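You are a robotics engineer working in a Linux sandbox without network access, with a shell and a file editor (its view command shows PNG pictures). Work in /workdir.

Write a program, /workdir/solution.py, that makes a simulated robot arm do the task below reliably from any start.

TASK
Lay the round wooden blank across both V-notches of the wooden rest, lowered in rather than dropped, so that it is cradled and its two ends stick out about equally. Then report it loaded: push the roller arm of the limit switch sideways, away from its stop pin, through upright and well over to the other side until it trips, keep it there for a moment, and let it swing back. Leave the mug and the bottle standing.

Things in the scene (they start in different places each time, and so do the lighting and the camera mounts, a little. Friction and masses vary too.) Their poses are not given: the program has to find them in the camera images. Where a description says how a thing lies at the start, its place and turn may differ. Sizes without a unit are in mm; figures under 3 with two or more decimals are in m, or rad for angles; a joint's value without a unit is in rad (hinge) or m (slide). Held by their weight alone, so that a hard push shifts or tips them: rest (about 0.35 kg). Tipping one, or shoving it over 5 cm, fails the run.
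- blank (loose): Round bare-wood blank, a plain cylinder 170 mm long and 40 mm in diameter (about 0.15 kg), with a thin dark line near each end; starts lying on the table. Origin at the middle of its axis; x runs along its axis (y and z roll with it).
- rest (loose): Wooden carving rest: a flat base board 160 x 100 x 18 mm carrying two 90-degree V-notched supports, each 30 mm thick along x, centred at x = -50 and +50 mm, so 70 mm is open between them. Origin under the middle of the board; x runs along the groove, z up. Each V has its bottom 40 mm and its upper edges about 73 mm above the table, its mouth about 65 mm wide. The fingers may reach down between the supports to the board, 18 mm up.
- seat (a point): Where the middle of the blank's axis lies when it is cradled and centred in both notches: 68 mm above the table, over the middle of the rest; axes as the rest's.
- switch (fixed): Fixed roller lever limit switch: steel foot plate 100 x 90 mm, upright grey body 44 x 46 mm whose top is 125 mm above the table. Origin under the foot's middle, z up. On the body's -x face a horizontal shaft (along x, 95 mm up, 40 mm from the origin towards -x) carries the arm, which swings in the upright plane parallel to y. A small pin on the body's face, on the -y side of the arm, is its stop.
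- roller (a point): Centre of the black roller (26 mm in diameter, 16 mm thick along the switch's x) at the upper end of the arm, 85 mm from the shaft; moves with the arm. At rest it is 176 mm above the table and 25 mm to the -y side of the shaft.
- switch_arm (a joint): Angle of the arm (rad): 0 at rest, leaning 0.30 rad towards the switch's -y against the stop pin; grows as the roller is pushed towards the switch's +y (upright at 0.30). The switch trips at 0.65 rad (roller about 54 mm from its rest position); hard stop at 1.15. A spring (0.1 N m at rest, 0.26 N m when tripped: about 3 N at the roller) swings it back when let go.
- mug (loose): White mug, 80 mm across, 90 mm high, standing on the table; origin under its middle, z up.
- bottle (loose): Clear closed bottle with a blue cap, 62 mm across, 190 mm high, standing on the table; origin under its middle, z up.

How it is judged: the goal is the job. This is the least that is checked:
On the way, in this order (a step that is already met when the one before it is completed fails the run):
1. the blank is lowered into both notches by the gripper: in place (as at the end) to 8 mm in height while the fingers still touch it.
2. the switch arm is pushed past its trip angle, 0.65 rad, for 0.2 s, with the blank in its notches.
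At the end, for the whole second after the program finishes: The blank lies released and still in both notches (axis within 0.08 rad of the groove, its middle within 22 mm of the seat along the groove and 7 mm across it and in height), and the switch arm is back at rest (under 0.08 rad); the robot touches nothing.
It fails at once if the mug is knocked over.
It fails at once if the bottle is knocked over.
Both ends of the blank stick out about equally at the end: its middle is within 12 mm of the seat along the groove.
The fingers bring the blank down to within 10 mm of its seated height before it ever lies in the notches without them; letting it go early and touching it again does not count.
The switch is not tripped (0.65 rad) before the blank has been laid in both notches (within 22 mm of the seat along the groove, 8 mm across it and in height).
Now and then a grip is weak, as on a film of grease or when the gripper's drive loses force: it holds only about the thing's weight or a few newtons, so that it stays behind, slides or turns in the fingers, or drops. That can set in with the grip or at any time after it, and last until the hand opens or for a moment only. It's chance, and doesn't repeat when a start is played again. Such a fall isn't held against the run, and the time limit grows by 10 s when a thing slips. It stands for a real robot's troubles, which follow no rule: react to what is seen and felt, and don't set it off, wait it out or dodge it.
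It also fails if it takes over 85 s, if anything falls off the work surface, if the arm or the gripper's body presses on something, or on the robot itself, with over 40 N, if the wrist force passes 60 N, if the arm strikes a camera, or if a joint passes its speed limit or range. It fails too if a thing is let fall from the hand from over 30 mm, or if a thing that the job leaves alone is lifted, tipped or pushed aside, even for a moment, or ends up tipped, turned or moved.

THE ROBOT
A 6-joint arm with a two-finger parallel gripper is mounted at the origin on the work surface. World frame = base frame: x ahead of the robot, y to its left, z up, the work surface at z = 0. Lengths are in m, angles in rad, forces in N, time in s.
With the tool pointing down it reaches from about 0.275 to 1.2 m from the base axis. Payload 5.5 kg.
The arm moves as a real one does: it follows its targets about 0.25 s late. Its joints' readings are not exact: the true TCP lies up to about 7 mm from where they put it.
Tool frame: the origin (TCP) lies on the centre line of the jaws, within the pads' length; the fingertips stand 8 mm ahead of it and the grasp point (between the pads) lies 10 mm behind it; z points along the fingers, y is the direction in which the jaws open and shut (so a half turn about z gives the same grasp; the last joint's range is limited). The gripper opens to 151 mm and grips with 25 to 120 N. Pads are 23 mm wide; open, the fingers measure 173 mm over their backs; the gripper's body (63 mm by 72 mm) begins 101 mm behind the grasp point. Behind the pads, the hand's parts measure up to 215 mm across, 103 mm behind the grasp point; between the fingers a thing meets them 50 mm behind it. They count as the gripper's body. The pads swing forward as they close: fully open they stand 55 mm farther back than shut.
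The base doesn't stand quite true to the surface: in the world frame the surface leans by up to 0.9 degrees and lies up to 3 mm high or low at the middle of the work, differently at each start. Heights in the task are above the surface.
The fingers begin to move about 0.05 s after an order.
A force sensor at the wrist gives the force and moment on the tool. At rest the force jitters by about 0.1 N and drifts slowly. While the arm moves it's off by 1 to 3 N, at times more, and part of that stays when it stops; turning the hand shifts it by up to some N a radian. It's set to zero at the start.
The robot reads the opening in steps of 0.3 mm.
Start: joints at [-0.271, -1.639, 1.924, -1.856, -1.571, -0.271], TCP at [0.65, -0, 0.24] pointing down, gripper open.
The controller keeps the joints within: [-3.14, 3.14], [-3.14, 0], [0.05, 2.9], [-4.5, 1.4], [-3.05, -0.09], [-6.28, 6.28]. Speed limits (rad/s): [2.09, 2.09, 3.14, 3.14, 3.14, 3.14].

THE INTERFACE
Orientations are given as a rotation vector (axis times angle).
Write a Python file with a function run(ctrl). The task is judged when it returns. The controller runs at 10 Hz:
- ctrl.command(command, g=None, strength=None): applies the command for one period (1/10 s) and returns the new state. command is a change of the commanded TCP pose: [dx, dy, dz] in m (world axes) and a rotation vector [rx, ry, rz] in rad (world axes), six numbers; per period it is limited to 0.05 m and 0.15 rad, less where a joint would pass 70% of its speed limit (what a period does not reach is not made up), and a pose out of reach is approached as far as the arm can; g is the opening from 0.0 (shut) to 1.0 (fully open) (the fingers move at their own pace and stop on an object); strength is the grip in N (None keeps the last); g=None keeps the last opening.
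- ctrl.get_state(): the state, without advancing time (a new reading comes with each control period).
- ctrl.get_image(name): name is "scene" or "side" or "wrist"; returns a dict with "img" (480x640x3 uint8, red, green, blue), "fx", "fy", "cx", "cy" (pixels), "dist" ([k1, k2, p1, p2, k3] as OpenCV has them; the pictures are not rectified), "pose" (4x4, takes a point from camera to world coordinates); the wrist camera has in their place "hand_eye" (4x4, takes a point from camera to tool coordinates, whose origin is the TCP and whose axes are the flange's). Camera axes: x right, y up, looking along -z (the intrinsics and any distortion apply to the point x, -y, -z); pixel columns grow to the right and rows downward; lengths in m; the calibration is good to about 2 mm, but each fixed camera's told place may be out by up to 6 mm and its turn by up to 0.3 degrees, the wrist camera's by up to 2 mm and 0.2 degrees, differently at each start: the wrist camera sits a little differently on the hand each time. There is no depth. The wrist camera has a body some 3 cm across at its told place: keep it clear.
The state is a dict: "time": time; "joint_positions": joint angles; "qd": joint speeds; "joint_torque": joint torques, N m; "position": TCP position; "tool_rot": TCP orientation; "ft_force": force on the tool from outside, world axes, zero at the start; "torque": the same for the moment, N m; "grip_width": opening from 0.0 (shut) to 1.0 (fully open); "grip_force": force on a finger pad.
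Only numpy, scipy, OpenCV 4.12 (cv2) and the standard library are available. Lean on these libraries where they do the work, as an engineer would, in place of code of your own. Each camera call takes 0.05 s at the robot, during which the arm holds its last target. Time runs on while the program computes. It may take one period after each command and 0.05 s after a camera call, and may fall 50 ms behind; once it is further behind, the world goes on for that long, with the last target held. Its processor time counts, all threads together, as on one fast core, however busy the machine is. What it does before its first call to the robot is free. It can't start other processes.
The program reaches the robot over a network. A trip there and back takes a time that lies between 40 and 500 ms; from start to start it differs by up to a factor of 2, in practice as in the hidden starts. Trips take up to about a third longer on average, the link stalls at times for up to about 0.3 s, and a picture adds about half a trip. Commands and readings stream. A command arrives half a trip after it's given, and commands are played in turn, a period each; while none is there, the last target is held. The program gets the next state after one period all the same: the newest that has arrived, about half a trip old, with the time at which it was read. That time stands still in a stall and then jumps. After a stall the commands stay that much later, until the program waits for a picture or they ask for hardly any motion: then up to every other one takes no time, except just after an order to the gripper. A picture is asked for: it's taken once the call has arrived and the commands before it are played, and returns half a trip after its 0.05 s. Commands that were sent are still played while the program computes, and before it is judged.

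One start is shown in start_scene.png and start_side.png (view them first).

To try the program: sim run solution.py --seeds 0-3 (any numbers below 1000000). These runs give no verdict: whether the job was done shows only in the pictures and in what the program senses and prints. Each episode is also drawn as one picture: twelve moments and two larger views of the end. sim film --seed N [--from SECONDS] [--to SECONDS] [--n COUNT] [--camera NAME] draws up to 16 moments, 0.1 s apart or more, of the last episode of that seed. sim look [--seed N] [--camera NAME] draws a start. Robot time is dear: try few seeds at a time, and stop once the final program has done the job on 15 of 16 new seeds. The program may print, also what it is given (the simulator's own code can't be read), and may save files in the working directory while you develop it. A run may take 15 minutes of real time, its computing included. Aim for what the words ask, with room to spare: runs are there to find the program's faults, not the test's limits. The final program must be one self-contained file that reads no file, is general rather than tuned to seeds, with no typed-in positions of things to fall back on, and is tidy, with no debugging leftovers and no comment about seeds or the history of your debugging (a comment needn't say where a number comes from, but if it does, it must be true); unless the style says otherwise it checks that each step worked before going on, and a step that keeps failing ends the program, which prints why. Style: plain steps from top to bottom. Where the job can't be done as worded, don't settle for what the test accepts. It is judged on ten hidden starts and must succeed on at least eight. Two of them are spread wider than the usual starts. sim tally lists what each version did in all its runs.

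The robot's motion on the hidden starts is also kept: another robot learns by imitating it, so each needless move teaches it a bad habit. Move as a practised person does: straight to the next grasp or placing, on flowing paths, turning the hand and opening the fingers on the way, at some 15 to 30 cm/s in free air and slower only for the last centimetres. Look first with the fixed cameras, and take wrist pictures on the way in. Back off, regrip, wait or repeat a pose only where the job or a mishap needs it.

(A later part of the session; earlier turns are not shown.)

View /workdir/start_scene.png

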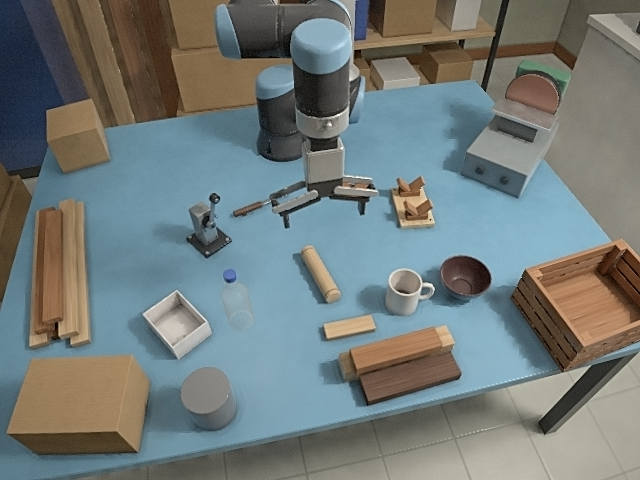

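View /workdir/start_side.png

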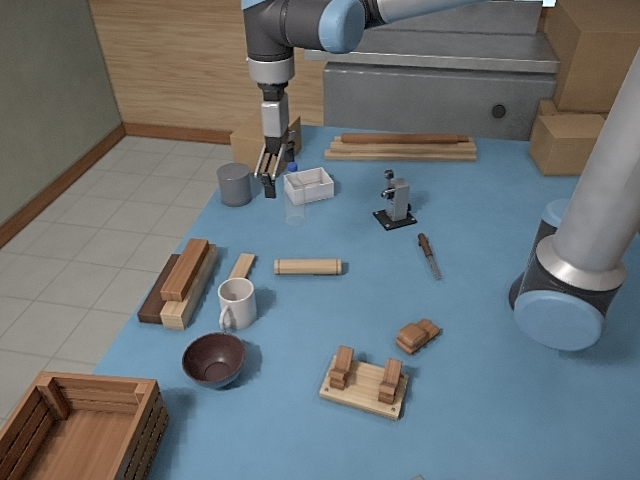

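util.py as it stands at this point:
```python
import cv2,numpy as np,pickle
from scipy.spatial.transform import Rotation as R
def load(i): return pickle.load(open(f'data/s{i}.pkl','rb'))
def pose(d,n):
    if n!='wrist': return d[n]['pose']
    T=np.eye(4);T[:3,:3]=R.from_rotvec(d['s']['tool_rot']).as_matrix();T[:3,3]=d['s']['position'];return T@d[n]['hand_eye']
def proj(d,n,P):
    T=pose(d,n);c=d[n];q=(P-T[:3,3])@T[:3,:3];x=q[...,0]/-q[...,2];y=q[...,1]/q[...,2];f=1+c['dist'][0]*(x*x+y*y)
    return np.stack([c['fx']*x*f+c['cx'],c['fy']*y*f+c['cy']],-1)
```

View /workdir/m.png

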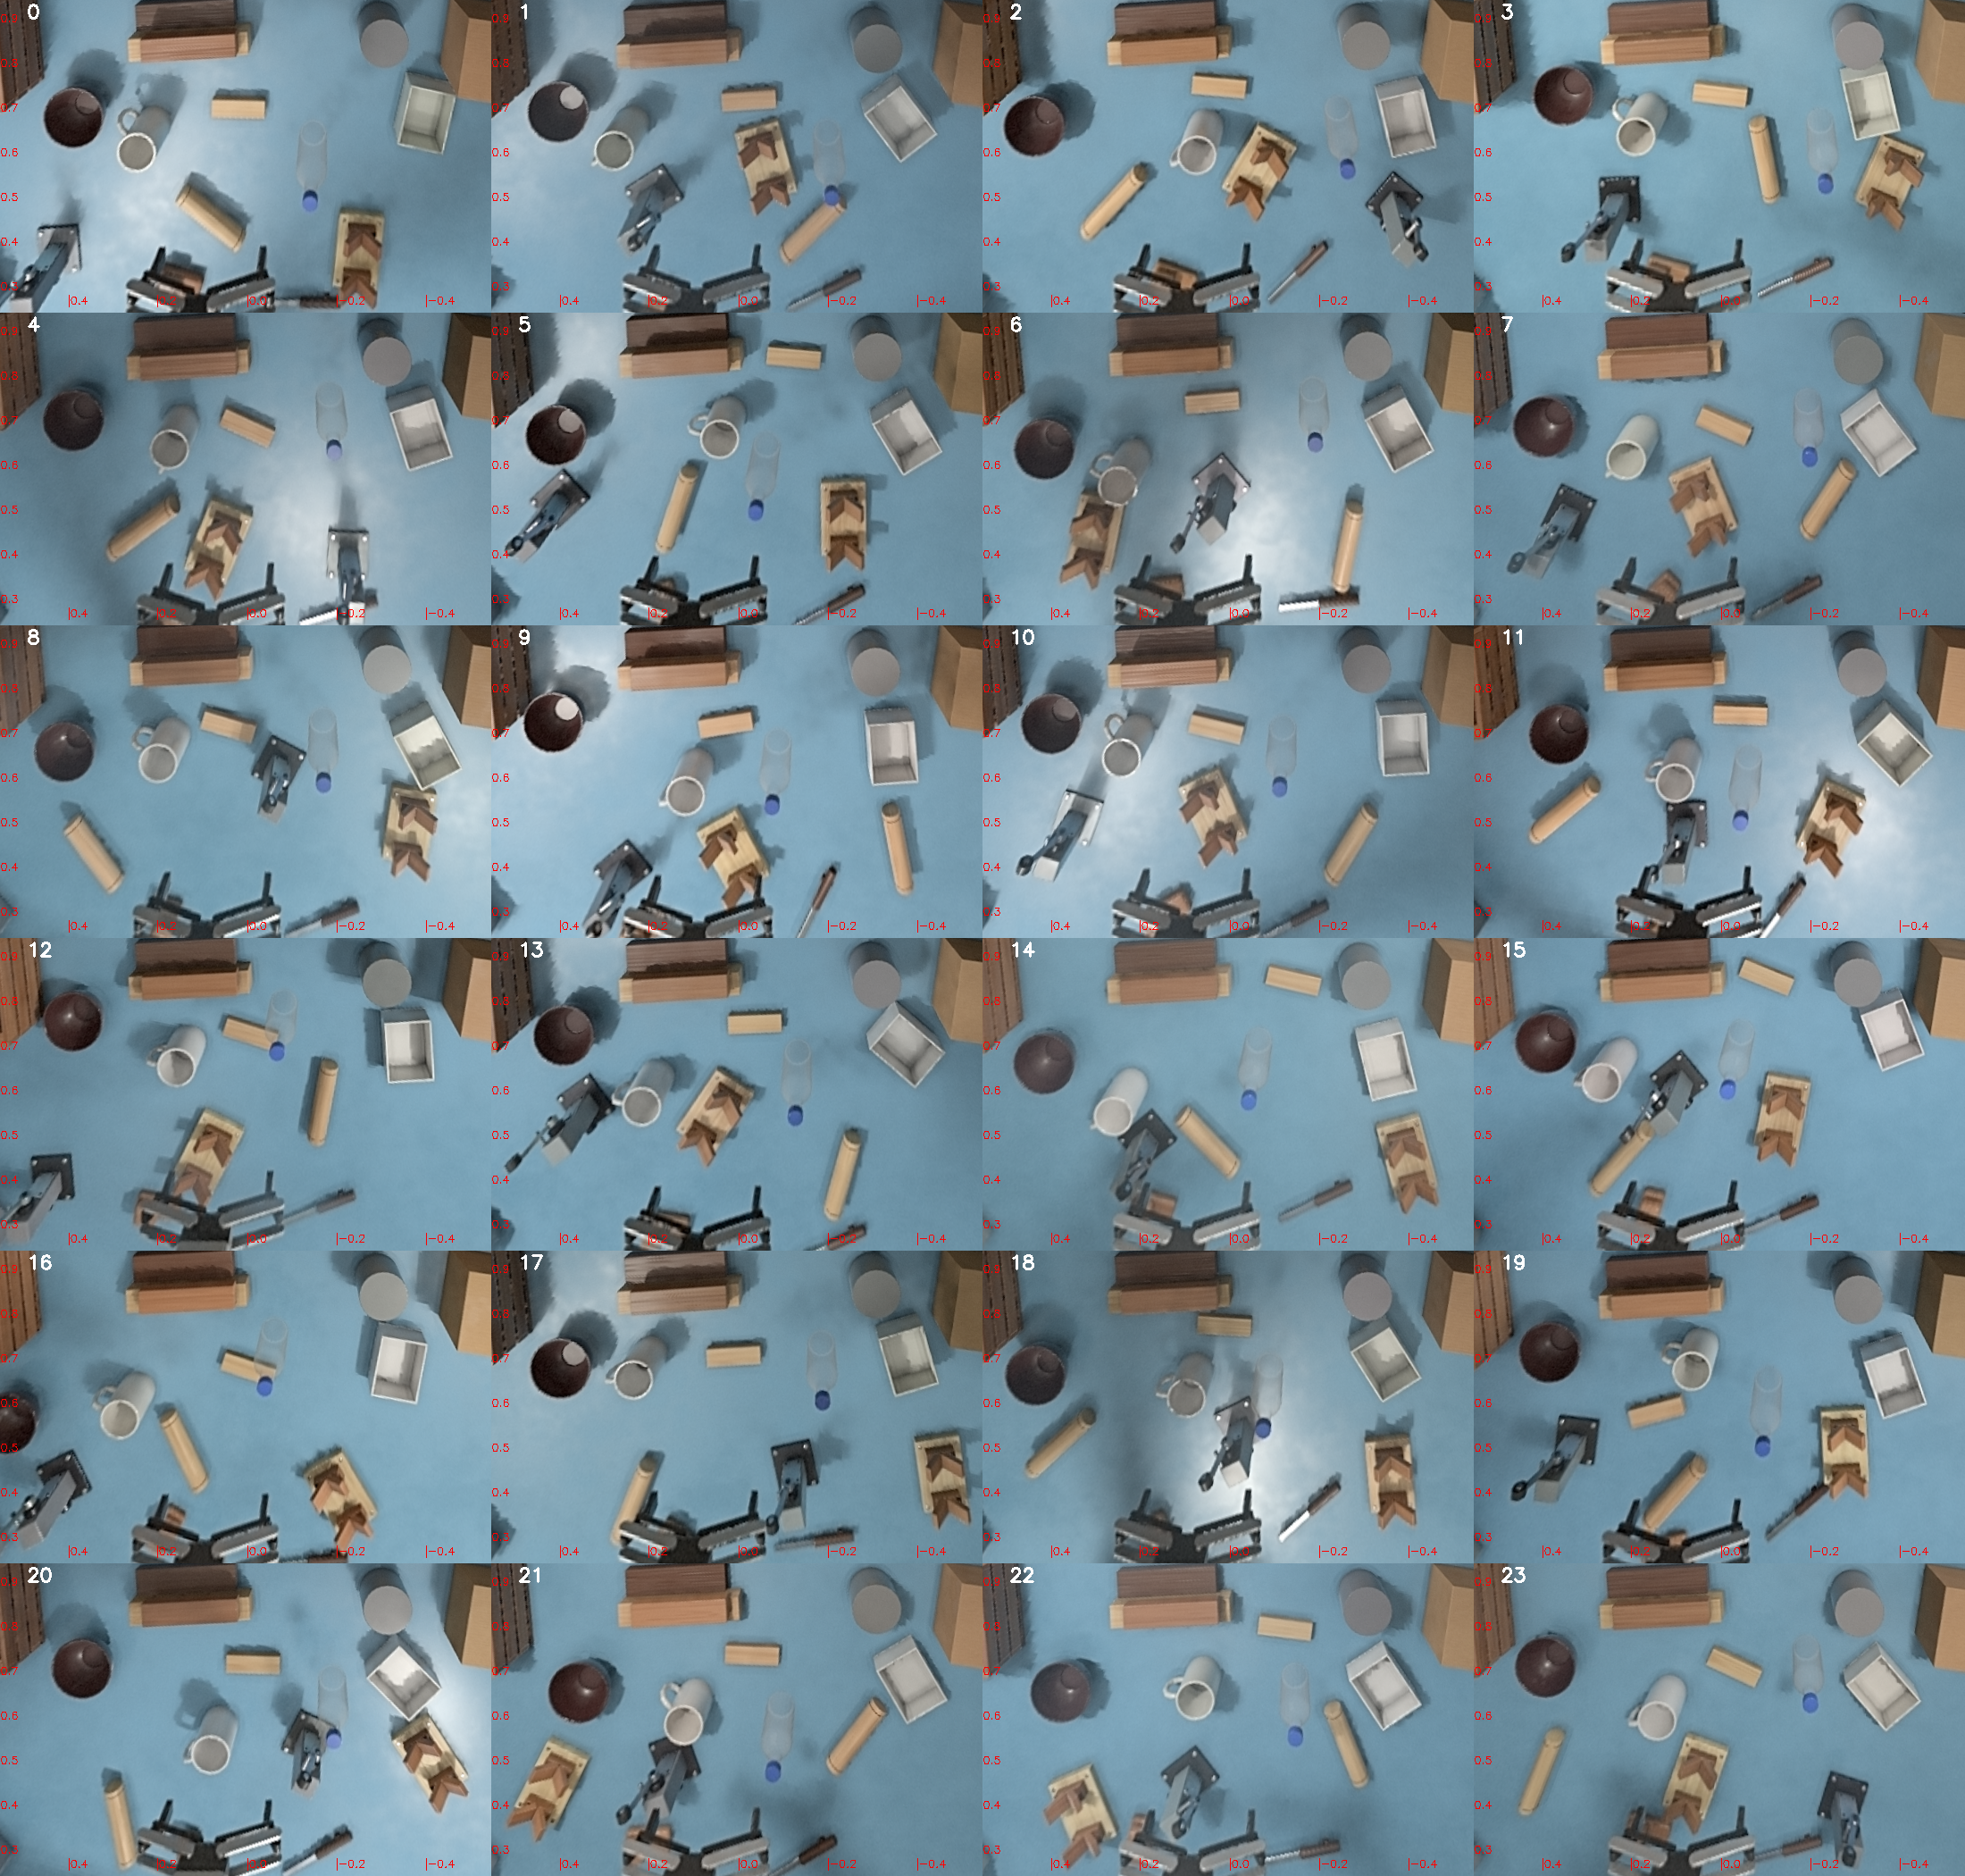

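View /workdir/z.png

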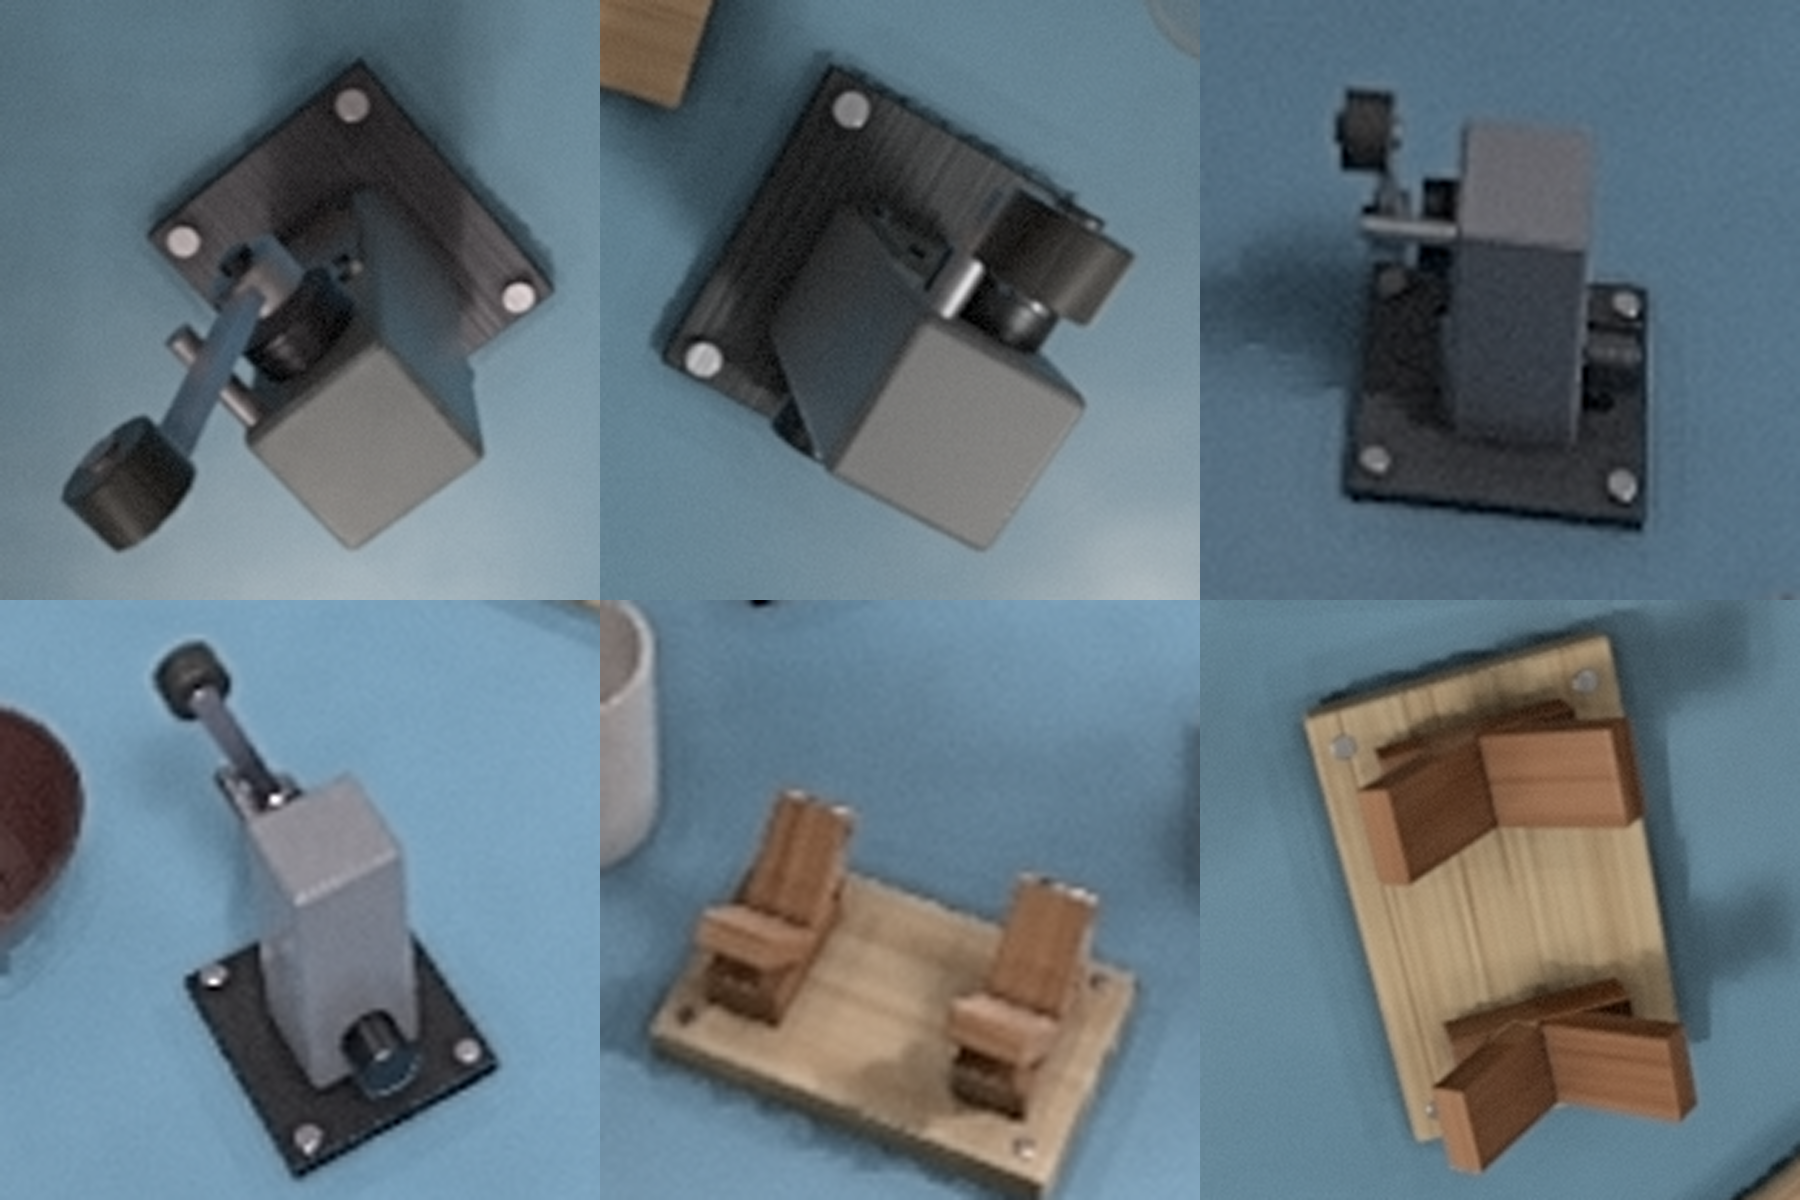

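```bash
cd /workdir; cat > vis.py <<'E'
import itertools

import cv2
import numpy as np
from scipy.spatial import ConvexHull
from scipy.spatial.transform import Rotation, Slerp

cv2.setNumThreads(1)

BLANK_RADIUS, BLANK_HALF = 0.020, 0.085
SEAT_HEIGHT = 0.068
SHAFT = np.array([-0.040, 0.0, 0.095])
ARM_LENGTH, ARM_LEAN, ROLLER_RADIUS = 0.085, 0.30, 0.013


# ---------------------------------------------------------------- geometry

def frame(position=(0, 0, 0), rotvec=(0, 0, 0)):
    T = np.eye(4)
    T[:3, :3] = Rotation.from_rotvec(rotvec).as_matrix()
    T[:3, 3] = position
    return T


def apply(T, points):
    return np.asarray(points) @ T[:3, :3].T + T[:3, 3]


def heading(T):
    return np.arctan2(T[1, 0], T[0, 0])


def box(centre, size, roll=0.0):
    corners = np.array(list(itertools.product((-.5, .5), repeat=3))) * size
    return apply(frame(centre, (roll, 0, 0)), corners)


def cylinder(centre, radius, length, sides=24):
    """Corners of a prism that stands for a cylinder along x."""
    angles = np.arange(sides) * 2 * np.pi / sides
    return centre + np.array([(x, radius * np.cos(a), radius * np.sin(a))
                              for x in (-length / 2, length / 2) for a in angles])


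class Shape:
    """A union of convex parts, with points sampled along its edges and its drawn lines."""

    def __init__(self, parts, lines=(), spacing=0.004):
        self.planes, rows = [], []
        for corners in parts:
            hull = ConvexHull(corners)
            self.planes.append(np.unique(hull.equations.round(7), axis=0))
            for i, neighbours in enumerate(hull.neighbors):
                for k, j in enumerate(neighbours):
                    n1, n2 = hull.equations[[i, j], :3]
                    if i < j and n1 @ n2 < 0.9999:
                        a, b = corners[np.delete(hull.simplices[i], k)]
                        length = np.linalg.norm(b - a)
                        count = max(1, round(length / spacing))
                        rows += [np.r_[a + (b - a) * (m + .5) / count, (b - a) / length, n1, n2, 0]
                                 for m in range(count)]
        rows += [np.r_[point, along, normal, normal, 1] for point, along, normal in lines]
        rows = np.array(rows)
        self.points, self.along, self.n1, self.n2 = np.split(rows[:, :12], 4, axis=1)
        self.is_line = rows[:, 12] > 0
        self.sharp = np.sum(self.n1 * self.n2, axis=1) < 0.8

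    def hides(self, points, eye):
        """Which of the points this shape hides from the eye (all in the shape's frame)."""
        rays = eye - points
        hidden = np.zeros(len(points), bool)
        for planes in self.planes:
            height = points @ planes[:, :3].T + planes[:, 3] + 0.0002
            rate = rays @ planes[:, :3].T
            crossing = -height / np.where(np.abs(rate) < 1e-12, 1e-12, rate)
            enter = np.where(rate < 0, crossing, 0).max(axis=1).clip(0)
            hidden |= enter < np.where(rate >= 0, crossing, 1).min(axis=1).clip(None, 1)
        return hidden

    def visible(self, eye):
        """Indices of the edge points seen from the eye."""
        rays = eye - self.points
        rays /= np.linalg.norm(rays, axis=1, keepdims=True)
        f1, f2 = np.sum(rays * self.n1, axis=1), np.sum(rays * self.n2, axis=1)
        outline = f1 * f2 < 0
        facing = np.where(self.is_line, f1 > 0.4, outline | (self.sharp & (f1 > 0.1) & (f2 > 0.1)))
        index = np.flatnonzero(facing)
        return index[~self.hides(self.points[index], eye)]


def blank_shape():
    rings = [((x, BLANK_RADIUS * np.cos(a), BLANK_RADIUS * np.sin(a)),
              (0, -np.sin(a), np.cos(a)), (0, np.cos(a), np.sin(a)))
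             for x in (-RING, RING) for a in np.arange(48) * np.pi / 24]
    return Shape([cylinder(np.zeros(3), BLANK_RADIUS, 2 * BLANK_HALF, 32)], rings)


def rest_shape(L=0.046,t=0.012,bw=0.064,bh=0.010):
    parts = [box((0, 0, 0.009), (0.160, 0.100, 0.018))]
    for x in (-0.050, 0.050):
        parts.append(box((x, 0, 0.018+bh/2), (0.030, bw, bh)))
        for side in (-1, 1):
            parts.append(box((x, side * (L+t)/2*.7071, 0.040+(L-t)/2*.7071), (0.030, L, t), side * np.pi / 4))
    return Shape(parts)


def roller_centre(angle):
    """The roller's centre in the switch's frame."""
    return SHAFT + ARM_LENGTH * np.array([0, np.sin(angle - ARM_LEAN), np.cos(angle - ARM_LEAN)])


def switch_shape(ft=0.006,fx=0.0,bx=0.0,rx=0.0,fa=0.1,fb=0.09,ba=.044,bb=.046):
    return Shape([box((fx, 0, ft/2), (fa, fb, ft)),
                  box((bx, 0, (0.125+ft)/2), (ba, bb, 0.125-ft)),
                  cylinder(roller_centre(0)+[rx,0,0], ROLLER_RADIUS, 0.016)])

RING=0.073
BLANK, REST, SWITCH = blank_shape(), rest_shape(), switch_shape()


# ---------------------------------------------------------------- pictures

class View:
    """One picture with its camera's pose in the world."""

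    def __init__(self, shot, pose):
        self.pose = pose
        self.focal = np.array([shot["fx"], shot["fy"]])
        self.centre = np.array([shot["cx"], shot["cy"]])
        self.dist = shot["dist"]
        self.rgb = cv2.GaussianBlur(shot["img"].astype(np.float32), (0, 0), 0.7)
        red, green, blue = cv2.split(self.rgb)
        self.light = np.log((red + green + blue) / 3 + 20)
        self.warmth = (red - blue) / (red + blue + 20)
        self.features = cv2.merge([self.light, 2.5 * self.warmth])

    def project(self, points):
        """Pixels of world points; those far outside the field of view land outside the picture."""
        local = (points - self.pose[:3, 3]) @ self.pose[:3, :3]
        depth = np.maximum(-local[..., 2], 1e-3)
        x, y = np.clip(local[..., 0] / depth, -1, 1), np.clip(-local[..., 1] / depth, -1, 1)
        k1, k2, p1, p2, k3 = self.dist
        r2 = x * x + y * y
        radial = 1 + r2 * (k1 + r2 * (k2 + r2 * k3))
        bent = np.stack([x * radial + 2 * p1 * x * y + p2 * (r2 + 2 * x * x),
                         y * radial + 2 * p2 * x * y + p1 * (r2 + 2 * y * y)], axis=-1)
        return bent * self.focal + self.centre


def sample(image, pixels, border=cv2.BORDER_REPLICATE):
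    return cv2.remap(image, pixels.astype(np.float32), None, cv2.INTER_LINEAR, borderMode=border)


def edge_profiles(view, shape, pose, reach, covers):
    """For each visible edge point: the edge strength across it, every half pixel out to reach,
    and how far it shifts that way with each of the pose's six small motions."""
    eye = view.pose[:3, 3]
    index = shape.visible(apply(np.linalg.inv(pose), eye))
    world = apply(pose, shape.points[index])
    keep = np.all(np.abs(view.project(world) - (320, 240)) < (316, 236), axis=1)
    for cover, cover_pose in covers:
        inverse = np.linalg.inv(cover_pose)
        keep &= ~cover.hides(apply(inverse, world), apply(inverse, eye))
    index = index[keep]
    if len(index) < 12:
        return None
    points, step = shape.points[index], 1e-4
    pixels = view.project(apply(pose, points))
    along = view.project(apply(pose, points + step * shape.along[index])) - pixels
    along /= np.linalg.norm(along, axis=1, keepdims=True) + 1e-12
    across = along[:, ::-1] * (1, -1)
    moved = [points + step * axis for axis in np.eye(3)] + [points + step * np.cross(axis, points) for axis in np.eye(3)]
    jacobian = np.sum((view.project(apply(pose, moved)) - pixels) * across, axis=2).T / step
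    offsets = np.arange(-2 * reach - 4, 2 * reach + 5) / 2
    line = pixels[:, None] + offsets[:, None] * across[:, None]
    ahead, behind = (sample(view.features, line + sign * along[:, None]) for sign in (1, -1))
    mean = (ahead + behind) / 2
    edge = np.linalg.norm(mean[:, 6:-2] - mean[:, 2:-6], axis=2)
    edge -= 0.7 * np.linalg.norm((ahead - behind)[:, 4:-4], axis=2)
    valley = 2 * (np.minimum(mean[:, :-8, 0], mean[:, 8:, 0]) - mean[:, 4:-4, 0])
    strength = np.where(shape.is_line[index, None], valley, edge).clip(0)
    return strength, jacobian


def fit(view, shape, pose, spread, covers=()):
    """Fits the shape's edges to the picture, within about `spread` (x, y, z, roll, pitch, yaw in
    its own frame) of `pose`. Returns the pose and the share of edge points that were found."""
    spread = np.array(spread, float)
    scale = view.focal[0] / np.linalg.norm(pose[:3, 3] - view.pose[:3, 3])
    reach = int(scale * (np.linalg.norm(spread[:3]) + 0.08 * spread[3:].max())) + 3
    found = edge_profiles(view, shape, pose, reach, covers)
    if found is None:
        return pose, 0.0
    strength, jacobian = found
    trials = TRIALS * spread
    votes = cv2.dilate(strength / (strength + 0.2), np.ones((1, 3)))
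    votes = cv2.blur(votes, (2 * int(reach / 8) + 1, 1))
    columns = np.rint(2 * (trials @ jacobian.T + reach)).astype(int).clip(0, 4 * reach)
    total = trials[votes[np.arange(len(votes)), columns].sum(axis=1).argmax()]
    pose = pose @ frame(total[:3], total[3:])
    share = 0.0
    for reach in (max(3, reach // 4), 3, 3, 2, 2):
        found = edge_profiles(view, shape, pose, reach, covers)
        if found is None:
            return pose, 0.0
        strength, jacobian = found
        offsets = np.arange(-2 * reach, 2 * reach + 1) / 2
        peak = (strength * np.exp(-.5 * (offsets / reach) ** 2))[:, 1:-1].argmax(axis=1) + 1
        left, top, right = (strength[np.arange(len(peak)), peak + k] for k in (-1, 0, 1))
        shift = offsets[peak] + (0.25 * (right - left) / np.maximum(2 * top - left - right, 1e-6)).clip(-.5, .5)
        scaled, change = jacobian * spread, np.zeros(6)
        for _ in range(4):
            weight = top / (top + 0.2) / (1 + ((shift - scaled @ change) / (0.35 * reach)) ** 2)
            change = np.linalg.solve(scaled.T @ (scaled * weight[:, None]) + 4 * np.eye(6),
                                     scaled.T @ (weight * shift) - 4 * total / np.maximum(spread, 1e-9))
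        share = np.mean((top > 0.07) & (np.abs(shift - scaled @ change) < 1.0))
        change *= spread
        total = total + change
        pose = pose @ frame(change[:3], change[3:])
    return pose, share


TRIALS = np.array([(x, y, 0, 0, 0, yaw) for x in np.linspace(-1, 1, 15) for y in np.linspace(-1, 1, 15)
                   for yaw in np.linspace(-1, 1, 7)])

# ---------------------------------------------------------------- search

CELL = 0.005
GRID = np.stack(np.meshgrid(np.arange(0.15, 0.95, CELL), np.arange(-0.65, 0.65, CELL), indexing="ij"), axis=-1)


def ramp(values, low, high):
    return np.clip((values - low) / (high - low), 0, 1).astype(np.float32)


def layer(view, image, height):
    """The image as seen on the level plane at this height, over the search grid."""
    points = np.dstack([GRID, np.full(GRID.shape[:2], height)])
    return sample(image, view.project(points), cv2.BORDER_CONSTANT)


def patch(yaw, size, centre=(0, 0), rim=0.0, rim_weight=1.0):
    """Kernel for the mean over a turned rectangle, less the mean over a rim around it."""
    n = int((np.hypot(*size) / 2 + np.hypot(*centre) + rim) / CELL) + 2
    u, v = np.mgrid[-n:n + 1, -n:n + 1] * CELL
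    x, y = np.cos(yaw) * u + np.sin(yaw) * v - centre[0], np.cos(yaw) * v - np.sin(yaw) * u - centre[1]
    outside = np.maximum(np.abs(x) - size[0] / 2, np.abs(y) - size[1] / 2)
    inner = ramp(outside, CELL / 2, -CELL / 2)
    kernel = inner / inner.sum()
    if rim:
        outer = ramp(outside, rim + CELL / 2, rim - CELL / 2) - ramp(outside, 1.5 * CELL, CELL / 2)
        kernel -= rim_weight * outer / outer.sum()
    return kernel


def match(image, kernel):
    return cv2.filter2D(image, -1, kernel, borderType=cv2.BORDER_CONSTANT)


def peaks(scores, yaws, height, count):
    best, poses = scores.max(axis=0), []
    for _ in range(count):
        i, j = np.unravel_index(best.argmax(), best.shape)
        poses.append((frame((*GRID[i, j], height), (0, 0, yaws[scores[:, i, j].argmax()])), best[i, j]))
        cv2.circle(best, (int(j), int(i)), 8, -9, -1)
    return poses


def wood(view):
    return ramp(view.warmth, 0.04, 0.14)


def blank_candidates(views, height=BLANK_RADIUS):
    seen = np.mean([layer(v, wood(v), height) for v in views], axis=0)
    yaws = np.arange(24) * np.pi / 24
    return peaks(np.array([match(seen, patch(a, (0.170, 0.040), rim=0.025)) for a in yaws]), yaws, height, 3)


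def rest_candidates(views):
    board = np.mean([layer(v, wood(v), 0.012) for v in views], axis=0)
    notches = np.mean([layer(v, wood(v), 0.060) for v in views], axis=0)
    yaws = np.arange(18) * np.pi / 18
    scores = [match(board, patch(a, (0.160, 0.100), rim=0.025))
              + 0.25 * match(notches, patch(a, (0.030, 0.070), (0.05, 0)) + patch(a, (0.030, 0.070), (-0.05, 0)))
              for a in yaws]
    return peaks(np.array(scores), yaws, 0.0, 3)


def switch_candidates(views):
    foot, top, roller = 0, 0, 0
    for v in views:
        around = cv2.resize(cv2.medianBlur(cv2.resize(v.rgb, None, fx=.25, fy=.25).astype(np.uint8), 25), (640, 480)).astype(np.float32)
        darker = np.log(around.mean(axis=2) + 20) - v.light
        plain = 1 - wood(v)
        dark = ramp(darker, 0.2, 0.55) * plain
        grey = ramp(v.warmth, -0.13, -0.07) * plain
        foot = foot + layer(v, np.maximum(dark, 0.6 * grey), 0.006) / len(views)
        top = top + layer(v, grey * (1 - dark), 0.125) / len(views)
        roller = roller + layer(v, dark, 0.176) / len(views)
    top = match(top, patch(0, (0.040, 0.040), rim=0.02, rim_weight=0.7))
    roller = match(roller, patch(0, (0.020, 0.020), rim=0.02))
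    yaws = np.arange(36) * np.pi / 18
    feet = [match(foot, patch(a, (0.100, 0.090), rim=0.025)) for a in yaws[:18]]
    scores = [feet[k % 18] + 0.6 * top + 0.8 * match(roller, patch(a, (0.008, 0.008), roller_centre(0)[:2])) for k, a in enumerate(yaws)]
    return peaks(np.array(scores), yaws, 0.0, 3)
E
cat > t1.py <<'E'
from util import *
from vis import *
import time,sys
def draw(v,shape,T,size=300,half=None):
    idx=shape.visible(apply(np.linalg.inv(T),v.pose[:3,3]));px=v.project(apply(T,shape.points[idx]))
    c=(px.min(0)+px.max(0))/2;h=half or (px.max(0)-px.min(0)).max()/2*1.25;s=size/2/h
    M=np.array([[s,0,size/2-s*c[0]],[0,s,size/2-s*c[1]]])
    im=cv2.warpAffine(v.rgb.clip(0,255).astype('u1')[...,::-1],M,(size,size),flags=cv2.INTER_CUBIC)
    for p in (px-c)*s+size/2: cv2.circle(im,(int(p[0]*16),int(p[1]*16)),14,(0,255,0),-1,cv2.LINE_AA,4)
    return im
if __name__=='__main__':
  res={}
  for i in range(24):
    d=load(i);t=time.process_time();V=[View(d[n],pose(d,n)) for n in ('scene','side')]
    for nm,f,sh in (('blank',blank_candidates,BLANK),('rest',rest_candidates,REST),('switch',switch_candidates,SWITCH)):
        C=f(V);s=''
        for k,(T,sc) in enumerate(C):
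            F=[fit(v,sh,T,(.015,.015,0,0,0,.15)) for v in V]
            if k==0: res[i,nm]=F
            s+=' | %.2f %.2f %4.0f sc %.2f sh %.2f %.2f d %2.0f %3.0f'%(T[0,3],T[1,3],np.degrees(heading(T)),sc,F[0][1],F[1][1],1000*np.linalg.norm(F[0][0][:3,3]-F[1][0][:3,3]),np.degrees(heading(np.linalg.inv(F[0][0])@F[1][0])))
        print(i,nm[:4],s)
  print(time.process_time()-t)
  pickle.dump(res,open('res.pkl','wb'))
E
OMP_NUM_THREADS=1 python3 t1.py | sort -s -k2,2
```

```text
0.5594035099999992
0 blan  | 0.47 0.08   52 sc 0.91 sh 0.90 0.92 d  4   0 | 0.46 -0.63    0 sc 0.68 sh 0.33 0.28 d 11 -13 | 0.41 -0.63    0 sc 0.65 sh 0.33 0.36 d  7 -12
1 blan  | 0.46 -0.16  135 sc 0.75 sh 0.76 0.93 d 10   0 | 0.73 -0.00   98 sc 0.63 sh 0.51 0.48 d 22  -1 | 0.57 -0.63    0 sc 0.62 sh 0.39 0.50 d 13  -5
2 blan  | 0.52 0.25  135 sc 0.82 sh 0.88 0.93 d 10   0 | 0.77 0.03   82 sc 0.66 sh 0.45 0.39 d  6   2 | 0.93 -0.53   90 sc 0.62 sh 0.39 0.36 d 22  17
3 blan  | 0.60 -0.10    7 sc 0.86 sh 0.91 0.91 d  6  -2 | 0.45 -0.63    0 sc 0.67 sh 0.30 0.35 d  6  -4 | 0.40 -0.63    0 sc 0.65 sh 0.30 0.33 d  8  -4
4 blan  | 0.49 0.23  128 sc 0.78 sh 0.91 0.92 d 12  -1 | 0.58 -0.62    7 sc 0.66 sh 0.38 0.59 d 17   5 | 0.47 -0.63    0 sc 0.64 sh 0.31 0.55 d 12  -0
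5 blan  | 0.53 0.13  158 sc 0.81 sh 0.89 0.95 d  3   1 | 0.93 -0.55   90 sc 0.68 sh 0.57 0.38 d 23  17 | 0.57 -0.63    0 sc 0.63 sh 0.21 0.37 d 16  10
6 blan  | 0.44 -0.27  165 sc 0.80 sh 0.88 0.89 d  5   0 | 0.92 -0.56   90 sc 0.67 sh 0.60 0.35 d 20  16 | 0.48 -0.63    0 sc 0.66 sh 0.35 0.52 d  7  -1
7 blan  | 0.55 -0.24  150 sc 0.85 sh 0.94 0.88 d  7   0 | 0.52 -0.22  150 sc 0.66 sh 0.58 0.65 d  4   0 | 0.71 -0.00   68 sc 0.66 sh 0.51 0.38 d  3   0
8 blan  | 0.44 0.33   38 sc 0.84 sh 0.88 0.91 d 13  -0 | 0.57 -0.63    0 sc 0.74 sh 0.56 0.62 d 21   1 | 0.53 -0.63    0 sc 0.66 sh 0.58 0.57 d 26   2
9 blan  | 0.47 -0.35   15 sc 0.74 sh 0.92 0.93 d 14   3 | 0.73 0.05  105 sc 0.61 sh 0.30 0.45 d  5  -2 | 0.93 0.56   90 sc 0.59 sh 0.33 0.13 d 21  -8
10 blan  | 0.47 -0.27  150 sc 0.86 sh 0.93 0.86 d  5   1 | 0.50 -0.29  150 sc 0.62 sh 0.57 0.60 d 15   2 | 0.44 -0.63    0 sc 0.61 sh 0.31 0.32 d 16  -1
11 blan  | 0.55 0.35  128 sc 0.79 sh 0.93 0.96 d 10  -0 | 0.59 -0.62    7 sc 0.71 sh 0.37 0.61 d 10   5 | 0.48 -0.63    0 sc 0.68 sh 0.30 0.57 d  6  -1
12 blan  | 0.59 -0.17  165 sc 0.84 sh 0.90 0.79 d  1   0 | 0.59 -0.62    7 sc 0.73 sh 0.43 0.61 d  9  -5 | 0.51 -0.63    0 sc 0.69 sh 0.43 0.56 d 14   1
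13 blan  | 0.43 -0.23  165 sc 0.86 sh 0.87 0.92 d  5   2 | 0.45 -0.63    0 sc 0.65 sh 0.36 0.29 d 11 -13 | 0.49 -0.63    0 sc 0.63 sh 0.32 0.17 d 13 -14
14 blan  | 0.59 -0.62    7 sc 0.73 sh 0.39 0.63 d 13  -9 | 0.50 -0.63    0 sc 0.72 sh 0.48 0.56 d 18  -1 | 0.51 0.04   45 sc 0.70 sh 0.93 0.75 d  8  -0
15 blan  | 0.47 0.22  142 sc 0.81 sh 0.76 0.92 d  7  -0 | 0.45 -0.63    0 sc 0.63 sh 0.39 0.40 d 14  -5 | 0.41 -0.63    0 sc 0.62 sh 0.27 0.41 d  9   2
16 blan  | 0.52 0.13   30 sc 0.75 sh 0.94 0.91 d 15   0 | 0.59 -0.62    7 sc 0.71 sh 0.46 0.62 d  6  -6 | 0.55 -0.63    0 sc 0.65 sh 0.45 0.56 d  8   1
17 blan  | 0.41 0.22  158 sc 0.79 sh 0.74 0.88 d  9   1 | 0.93 -0.56   90 sc 0.67 sh 0.45 0.38 d 34  17 | 0.57 -0.63    0 sc 0.63 sh 0.53 0.48 d 16  -4
18 blan  | 0.53 0.37  135 sc 0.79 sh 0.89 0.94 d  6  -0 | 0.93 -0.56   90 sc 0.67 sh 0.37 0.37 d 19  19 | 0.93 0.56   90 sc 0.60 sh 0.35 0.19 d 13 -13
19 blan  | 0.43 0.10  135 sc 0.81 sh 0.88 0.93 d 14  -1 | 0.43 -0.63    0 sc 0.65 sh 0.40 0.61 d  7   0 | 0.48 -0.63    0 sc 0.63 sh 0.39 0.57 d  9   0
20 blan  | 0.38 0.28    7 sc 0.86 sh 0.85 0.99 d  4  -0 | 0.59 -0.62    7 sc 0.83 sh 0.45 0.61 d 12   0 | 0.55 -0.63    0 sc 0.74 sh 0.24 0.56 d 28   3
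21 blan  | 0.57 -0.26  142 sc 0.91 sh 0.96 0.93 d  3   0 | 0.61 -0.29  142 sc 0.67 sh 0.59 0.64 d  2  -0 | 0.56 -0.63    0 sc 0.66 sh 0.40 0.59 d 12  -0
22 blan  | 0.56 -0.26   22 sc 0.74 sh 0.86 0.74 d  7   0 | 0.45 -0.63    0 sc 0.68 sh 0.40 0.26 d  5  -8 | 0.50 -0.63    0 sc 0.66 sh 0.39 0.30 d 10 -11
23 blan  | 0.50 0.39  158 sc 0.84 sh 0.83 0.96 d  5   0 | 0.58 -0.62    7 sc 0.77 sh 0.39 0.64 d 10   5 | 0.50 -0.63    7 sc 0.72 sh 0.32 0.57 d 16   1
0 rest  | 0.39 -0.25  170 sc 1.22 sh 0.72 0.73 d  6   0 | 0.88 0.17   90 sc 1.07 sh 0.22 0.23 d 12   9 | 0.90 0.55   90 sc 1.03 sh 0.19 0.17 d 16   5
1 rest  | 0.60 -0.06   20 sc 1.20 sh 0.68 0.73 d  7  -0 | 0.90 0.57   90 sc 1.09 sh 0.26 0.12 d 32 -11 | 0.58 -0.61   10 sc 0.98 sh 0.17 0.23 d  2 -11
2 rest  | 0.59 -0.06  150 sc 1.22 sh 0.72 0.68 d  8  -0 | 0.90 0.56   90 sc 1.11 sh 0.28 0.08 d 36 -12 | 0.90 0.17   90 sc 1.09 sh 0.16 0.26 d  7  12
3 rest  | 0.56 -0.38  160 sc 1.20 sh 0.65 0.68 d  7  -0 | 0.89 0.16   90 sc 1.04 sh 0.12 0.27 d  8  16 | 0.89 0.08   90 sc 1.03 sh 0.28 0.27 d 28   0
4 rest  | 0.45 0.06  160 sc 1.20 sh 0.70 0.69 d 11  -0 | 0.89 0.17   90 sc 1.05 sh 0.17 0.24 d 20  12 | 0.90 0.56   90 sc 1.01 sh 0.27 0.15 d 38 -16
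5 rest  | 0.50 -0.23    0 sc 1.17 sh 0.77 0.72 d 11  -1 | 0.90 0.16   90 sc 1.08 sh 0.18 0.27 d 27  11 | 0.90 0.08   90 sc 1.02 sh 0.20 0.28 d 25  13
6 rest  | 0.47 0.30  170 sc 1.25 sh 0.65 0.69 d  4   0 | 0.89 0.16   90 sc 1.07 sh 0.15 0.26 d  8  15 | 0.89 0.08   90 sc 1.03 sh 0.22 0.25 d 18  -2
7 rest  | 0.54 0.04   20 sc 1.23 sh 0.67 0.70 d  9  -0 | 0.89 0.17   90 sc 1.09 sh 0.11 0.30 d  5  -1 | 0.90 0.08   90 sc 1.01 sh 0.18 0.34 d  6  -1
8 rest  | 0.89 0.16   90 sc 1.10 sh 0.14 0.26 d 19  11 | 0.90 -0.57   90 sc 1.04 sh 0.14 0.25 d 13  -3 | 0.89 0.08   90 sc 1.04 sh 0.20 0.23 d 23   1
9 rest  | 0.45 0.02   30 sc 1.18 sh 0.64 0.64 d 11   1 | 0.90 0.57   90 sc 1.08 sh 0.24 0.08 d 34  -6 | 0.87 0.60    0 sc 1.05 sh 0.23 0.09 d 31  15
10 rest  | 0.90 0.56   90 sc 1.09 sh 0.24 0.08 d 35  -9 | 0.88 0.18   90 sc 1.02 sh 0.20 0.25 d 12   0 | 0.90 -0.57   90 sc 1.01 sh 0.14 0.14 d  8  22
11 rest  | 0.52 -0.25  160 sc 1.13 sh 0.74 0.59 d  9  -0 | 0.89 0.16   90 sc 1.08 sh 0.16 0.23 d  6  13 | 0.90 0.55   90 sc 1.05 sh 0.22 0.14 d 37  -2
12 rest  | 0.89 0.17   90 sc 1.10 sh 0.15 0.26 d  1  10 | 0.47 0.09  150 sc 1.09 sh 0.66 0.64 d  8   0 | 0.90 0.57   90 sc 1.06 sh 0.22 0.12 d 21 -16
13 rest  | 0.57 0.05  150 sc 1.22 sh 0.74 0.68 d  3   1 | 0.89 0.17   90 sc 1.05 sh 0.16 0.27 d  8   9 | 0.87 0.60    0 sc 1.03 sh 0.18 0.10 d 35 -13
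14 rest  | 0.47 -0.40   10 sc 1.14 sh 0.66 0.68 d  8  -2 | 0.90 0.56   90 sc 1.05 sh 0.21 0.21 d 41  -6 | 0.87 0.53    0 sc 0.96 sh 0.31 0.24 d 21  -0
15 rest  | 0.55 -0.13  170 sc 1.17 sh 0.70 0.68 d 15   0 | 0.90 0.56   90 sc 1.10 sh 0.22 0.19 d 13   3 | 0.89 0.17   90 sc 1.06 sh 0.18 0.29 d 23  -0
16 rest  | 0.90 0.17   90 sc 1.12 sh 0.17 0.24 d 21  12 | 0.42 -0.21   30 sc 1.11 sh 0.66 0.70 d 20   0 | 0.90 0.08   90 sc 1.04 sh 0.24 0.30 d  7  -3
17 rest  | 0.45 -0.45   10 sc 1.16 sh 0.79 0.78 d 10  -1 | 0.90 0.11   90 sc 1.02 sh 0.23 0.22 d  9  -0 | 0.89 0.16   90 sc 1.01 sh 0.21 0.25 d  4   2
18 rest  | 0.45 -0.35   10 sc 1.17 sh 0.71 0.82 d 12  -0 | 0.90 0.56   90 sc 1.10 sh 0.24 0.21 d 37   6 | 0.89 0.17   90 sc 1.08 sh 0.12 0.29 d  5  14
19 rest  | 0.53 -0.28    0 sc 1.19 sh 0.78 0.77 d 11   0 | 0.90 0.56   90 sc 1.08 sh 0.25 0.12 d 33 -14 | 0.90 0.17   90 sc 1.07 sh 0.25 0.28 d 16  -1
20 rest  | 0.53 -0.41   30 sc 1.10 sh 0.67 0.63 d 13  -0 | 0.89 0.16   90 sc 1.10 sh 0.16 0.28 d  5  15 | 0.90 0.55   90 sc 1.04 sh 0.29 0.21 d 29   1
21 rest  | 0.47 0.41  150 sc 1.28 sh 0.72 0.65 d  3   1 | 0.89 0.17   90 sc 1.05 sh 0.15 0.28 d 24  -4 | 0.89 0.07   80 sc 1.00 sh 0.18 0.25 d 44  28
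22 rest  | 0.41 0.33   20 sc 1.12 sh 0.70 0.71 d  3   1 | 0.87 0.59    0 sc 1.08 sh 0.16 0.12 d  9  -3 | 0.89 0.16  100 sc 0.99 sh 0.15 0.25 d 18  -1
23 rest  | 0.48 0.05  160 sc 1.23 sh 0.61 0.71 d  6   0 | 0.90 0.56   90 sc 1.11 sh 0.17 0.20 d 41  -7 | 0.87 0.60    0 sc 1.07 sh 0.19 0.18 d 21  14
0 swit  | 0.39 0.42  180 sc 1.25 sh 0.70 0.62 d  4   1 | 0.90 -0.30   40 sc 0.72 sh 0.16 0.24 d 20 -10 | 0.24 0.63  160 sc 0.63 sh 0.24 0.00 d 13   5
1 swit  | 0.53 0.19  120 sc 1.30 sh 0.59 0.74 d  6   2 | 0.70 -0.34 -140 sc 0.66 sh 0.36 0.29 d 17   7 | 0.68 0.25  100 sc 0.60 sh 0.16 0.25 d 24   7
2 swit  | 0.50 -0.36  130 sc 1.25 sh 0.64 0.60 d 10  -1 | 0.89 -0.28  110 sc 0.66 sh 0.17 0.17 d 16   9 | 0.68 0.08 -140 sc 0.66 sh 0.21 0.19 d 11 -11
3 swit  | 0.50 0.23  180 sc 1.61 sh 0.69 0.55 d  6   2 | 0.49 0.27  130 sc 0.80 sh 0.28 0.26 d  9  -6 | 0.53 0.21 -130 sc 0.74 sh 0.29 0.25 d 17  -5
4 swit  | 0.42 -0.22  170 sc 1.10 sh 0.61 0.56 d 11   0 | 0.91 -0.28  -10 sc 0.78 sh 0.32 0.20 d 14  -1 | 0.71 0.15   20 sc 0.77 sh 0.26 0.22 d 17   9
5 swit  | 0.54 0.40  130 sc 1.45 sh 0.69 0.68 d  3  -1 | 0.56 0.34 -160 sc 0.74 sh 0.25 0.24 d 22  -2 | 0.52 0.43   10 sc 0.71 sh 0.20 0.22 d 24  -2
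6 swit  | 0.57 0.02 -150 sc 1.31 sh 0.61 0.48 d  3  -0 | 0.54 0.06  160 sc 0.84 sh 0.24 0.24 d 11   9 | 0.90 -0.29  -40 sc 0.78 sh 0.22 0.18 d 26  10
7 swit  | 0.51 0.34  150 sc 1.37 sh 0.69 0.59 d 10   2 | 0.68 0.18 -100 sc 0.77 sh 0.24 0.20 d 18   2 | 0.88 -0.29  -50 sc 0.68 sh 0.21 0.21 d 14  -2
8 swit  | 0.64 -0.07  150 sc 1.28 sh 0.60 0.56 d 15   2 | 0.89 -0.28    0 sc 0.78 sh 0.18 0.25 d 14  12 | 0.67 -0.05  100 sc 0.72 sh 0.23 0.23 d 17  -6
9 swit  | 0.41 0.26  130 sc 1.28 sh 0.62 0.61 d  9   1 | 0.43 0.21 -160 sc 0.74 sh 0.30 0.26 d 28  -4 | 0.89 -0.27   20 sc 0.70 sh 0.22 0.21 d 33 -11
10 swit  | 0.52 0.34  160 sc 1.12 sh 0.70 0.59 d  3   3 | 0.89 -0.28   40 sc 0.70 sh 0.18 0.17 d 15  -5 | 0.92 -0.31  -10 sc 0.69 sh 0.23 0.16 d 17  -5
11 swit  | 0.51 0.09  180 sc 1.39 sh 0.70 0.46 d 12  -0 | 0.88 -0.29  -40 sc 0.79 sh 0.19 0.23 d  8   2 | 0.92 -0.31  -20 sc 0.72 sh 0.27 0.17 d  9 -11
12 swit  | 0.41 0.44 -170 sc 1.24 sh 0.67 0.47 d 18  -1 | 0.90 -0.29  -70 sc 0.81 sh 0.13 0.24 d  8   5 | 0.65 -0.17 -170 sc 0.70 sh 0.37 0.23 d 32   9
13 swit  | 0.58 0.35 -150 sc 1.48 sh 0.60 0.53 d  5   0 | 0.55 0.38  160 sc 0.85 sh 0.27 0.22 d 10   5 | 0.90 -0.31   30 sc 0.68 sh 0.26 0.25 d 43  11
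14 swit  | 0.50 0.19  130 sc 1.35 sh 0.56 0.59 d  3   0 | 0.51 0.15  180 sc 0.83 sh 0.31 0.26 d 19  -0 | 0.88 -0.29  -60 sc 0.75 sh 0.20 0.25 d 11   8
15 swit  | 0.63 0.10 -140 sc 1.30 sh 0.56 0.65 d 11  -1 | 0.89 -0.27    0 sc 0.83 sh 0.22 0.17 d 10 -15 | 0.90 -0.32  -80 sc 0.78 sh 0.30 0.15 d 33  -8
16 swit  | 0.44 0.41 -150 sc 1.27 sh 0.65 0.62 d 10   0 | 0.90 -0.29  -80 sc 0.92 sh 0.23 0.25 d 23  -5 | 0.74 -0.29  100 sc 0.85 sh 0.26 0.22 d  8  15
17 swit  | 0.47 -0.13 -170 sc 1.50 sh 0.74 0.58 d  8  -1 | 0.78 -0.37 -120 sc 0.77 sh 0.18 0.23 d 22   5 | 0.46 -0.09  140 sc 0.71 sh 0.29 0.26 d 20   3
18 swit  | 0.55 -0.02 -160 sc 1.27 sh 0.52 0.53 d  8  -2 | 0.90 -0.30  -80 sc 0.79 sh 0.18 0.18 d 19   9 | 0.54 0.02  140 sc 0.77 sh 0.20 0.26 d 10 -21
19 swit  | 0.54 0.32  170 sc 1.41 sh 0.74 0.60 d 15   1 | 0.89 -0.28   10 sc 0.89 sh 0.21 0.27 d 24   8 | 0.74 0.05 -120 sc 0.71 sh 0.23 0.20 d 18   4
20 swit  | 0.56 -0.14  160 sc 1.34 sh 0.58 0.55 d  4   3 | 0.90 -0.31  -70 sc 0.94 sh 0.20 0.22 d 25  -5 | 0.91 -0.27  -20 sc 0.74 sh 0.14 0.26 d  8   7
21 swit  | 0.51 0.15 -160 sc 1.53 sh 0.51 0.64 d  5   0 | 0.55 0.14 -110 sc 0.75 sh 0.33 0.20 d 15  -6 | 0.49 0.18  150 sc 0.68 sh 0.31 0.22 d 13   8
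22 swit  | 0.48 0.09  120 sc 1.31 sh 0.63 0.61 d  2   1 | 0.88 -0.29   20 sc 0.71 sh 0.20 0.16 d 19   7 | 0.52 0.09 -100 sc 0.68 sh 0.23 0.22 d 18 -18
23 swit  | 0.43 -0.27  160 sc 1.48 sh 0.63 0.58 d 11   1 | 0.87 -0.29  130 sc 0.75 sh 0.23 0.28 d  6   7 | 0.45 -0.31 -150 sc 0.70 sh 0.22 0.30 d 13  -3
```

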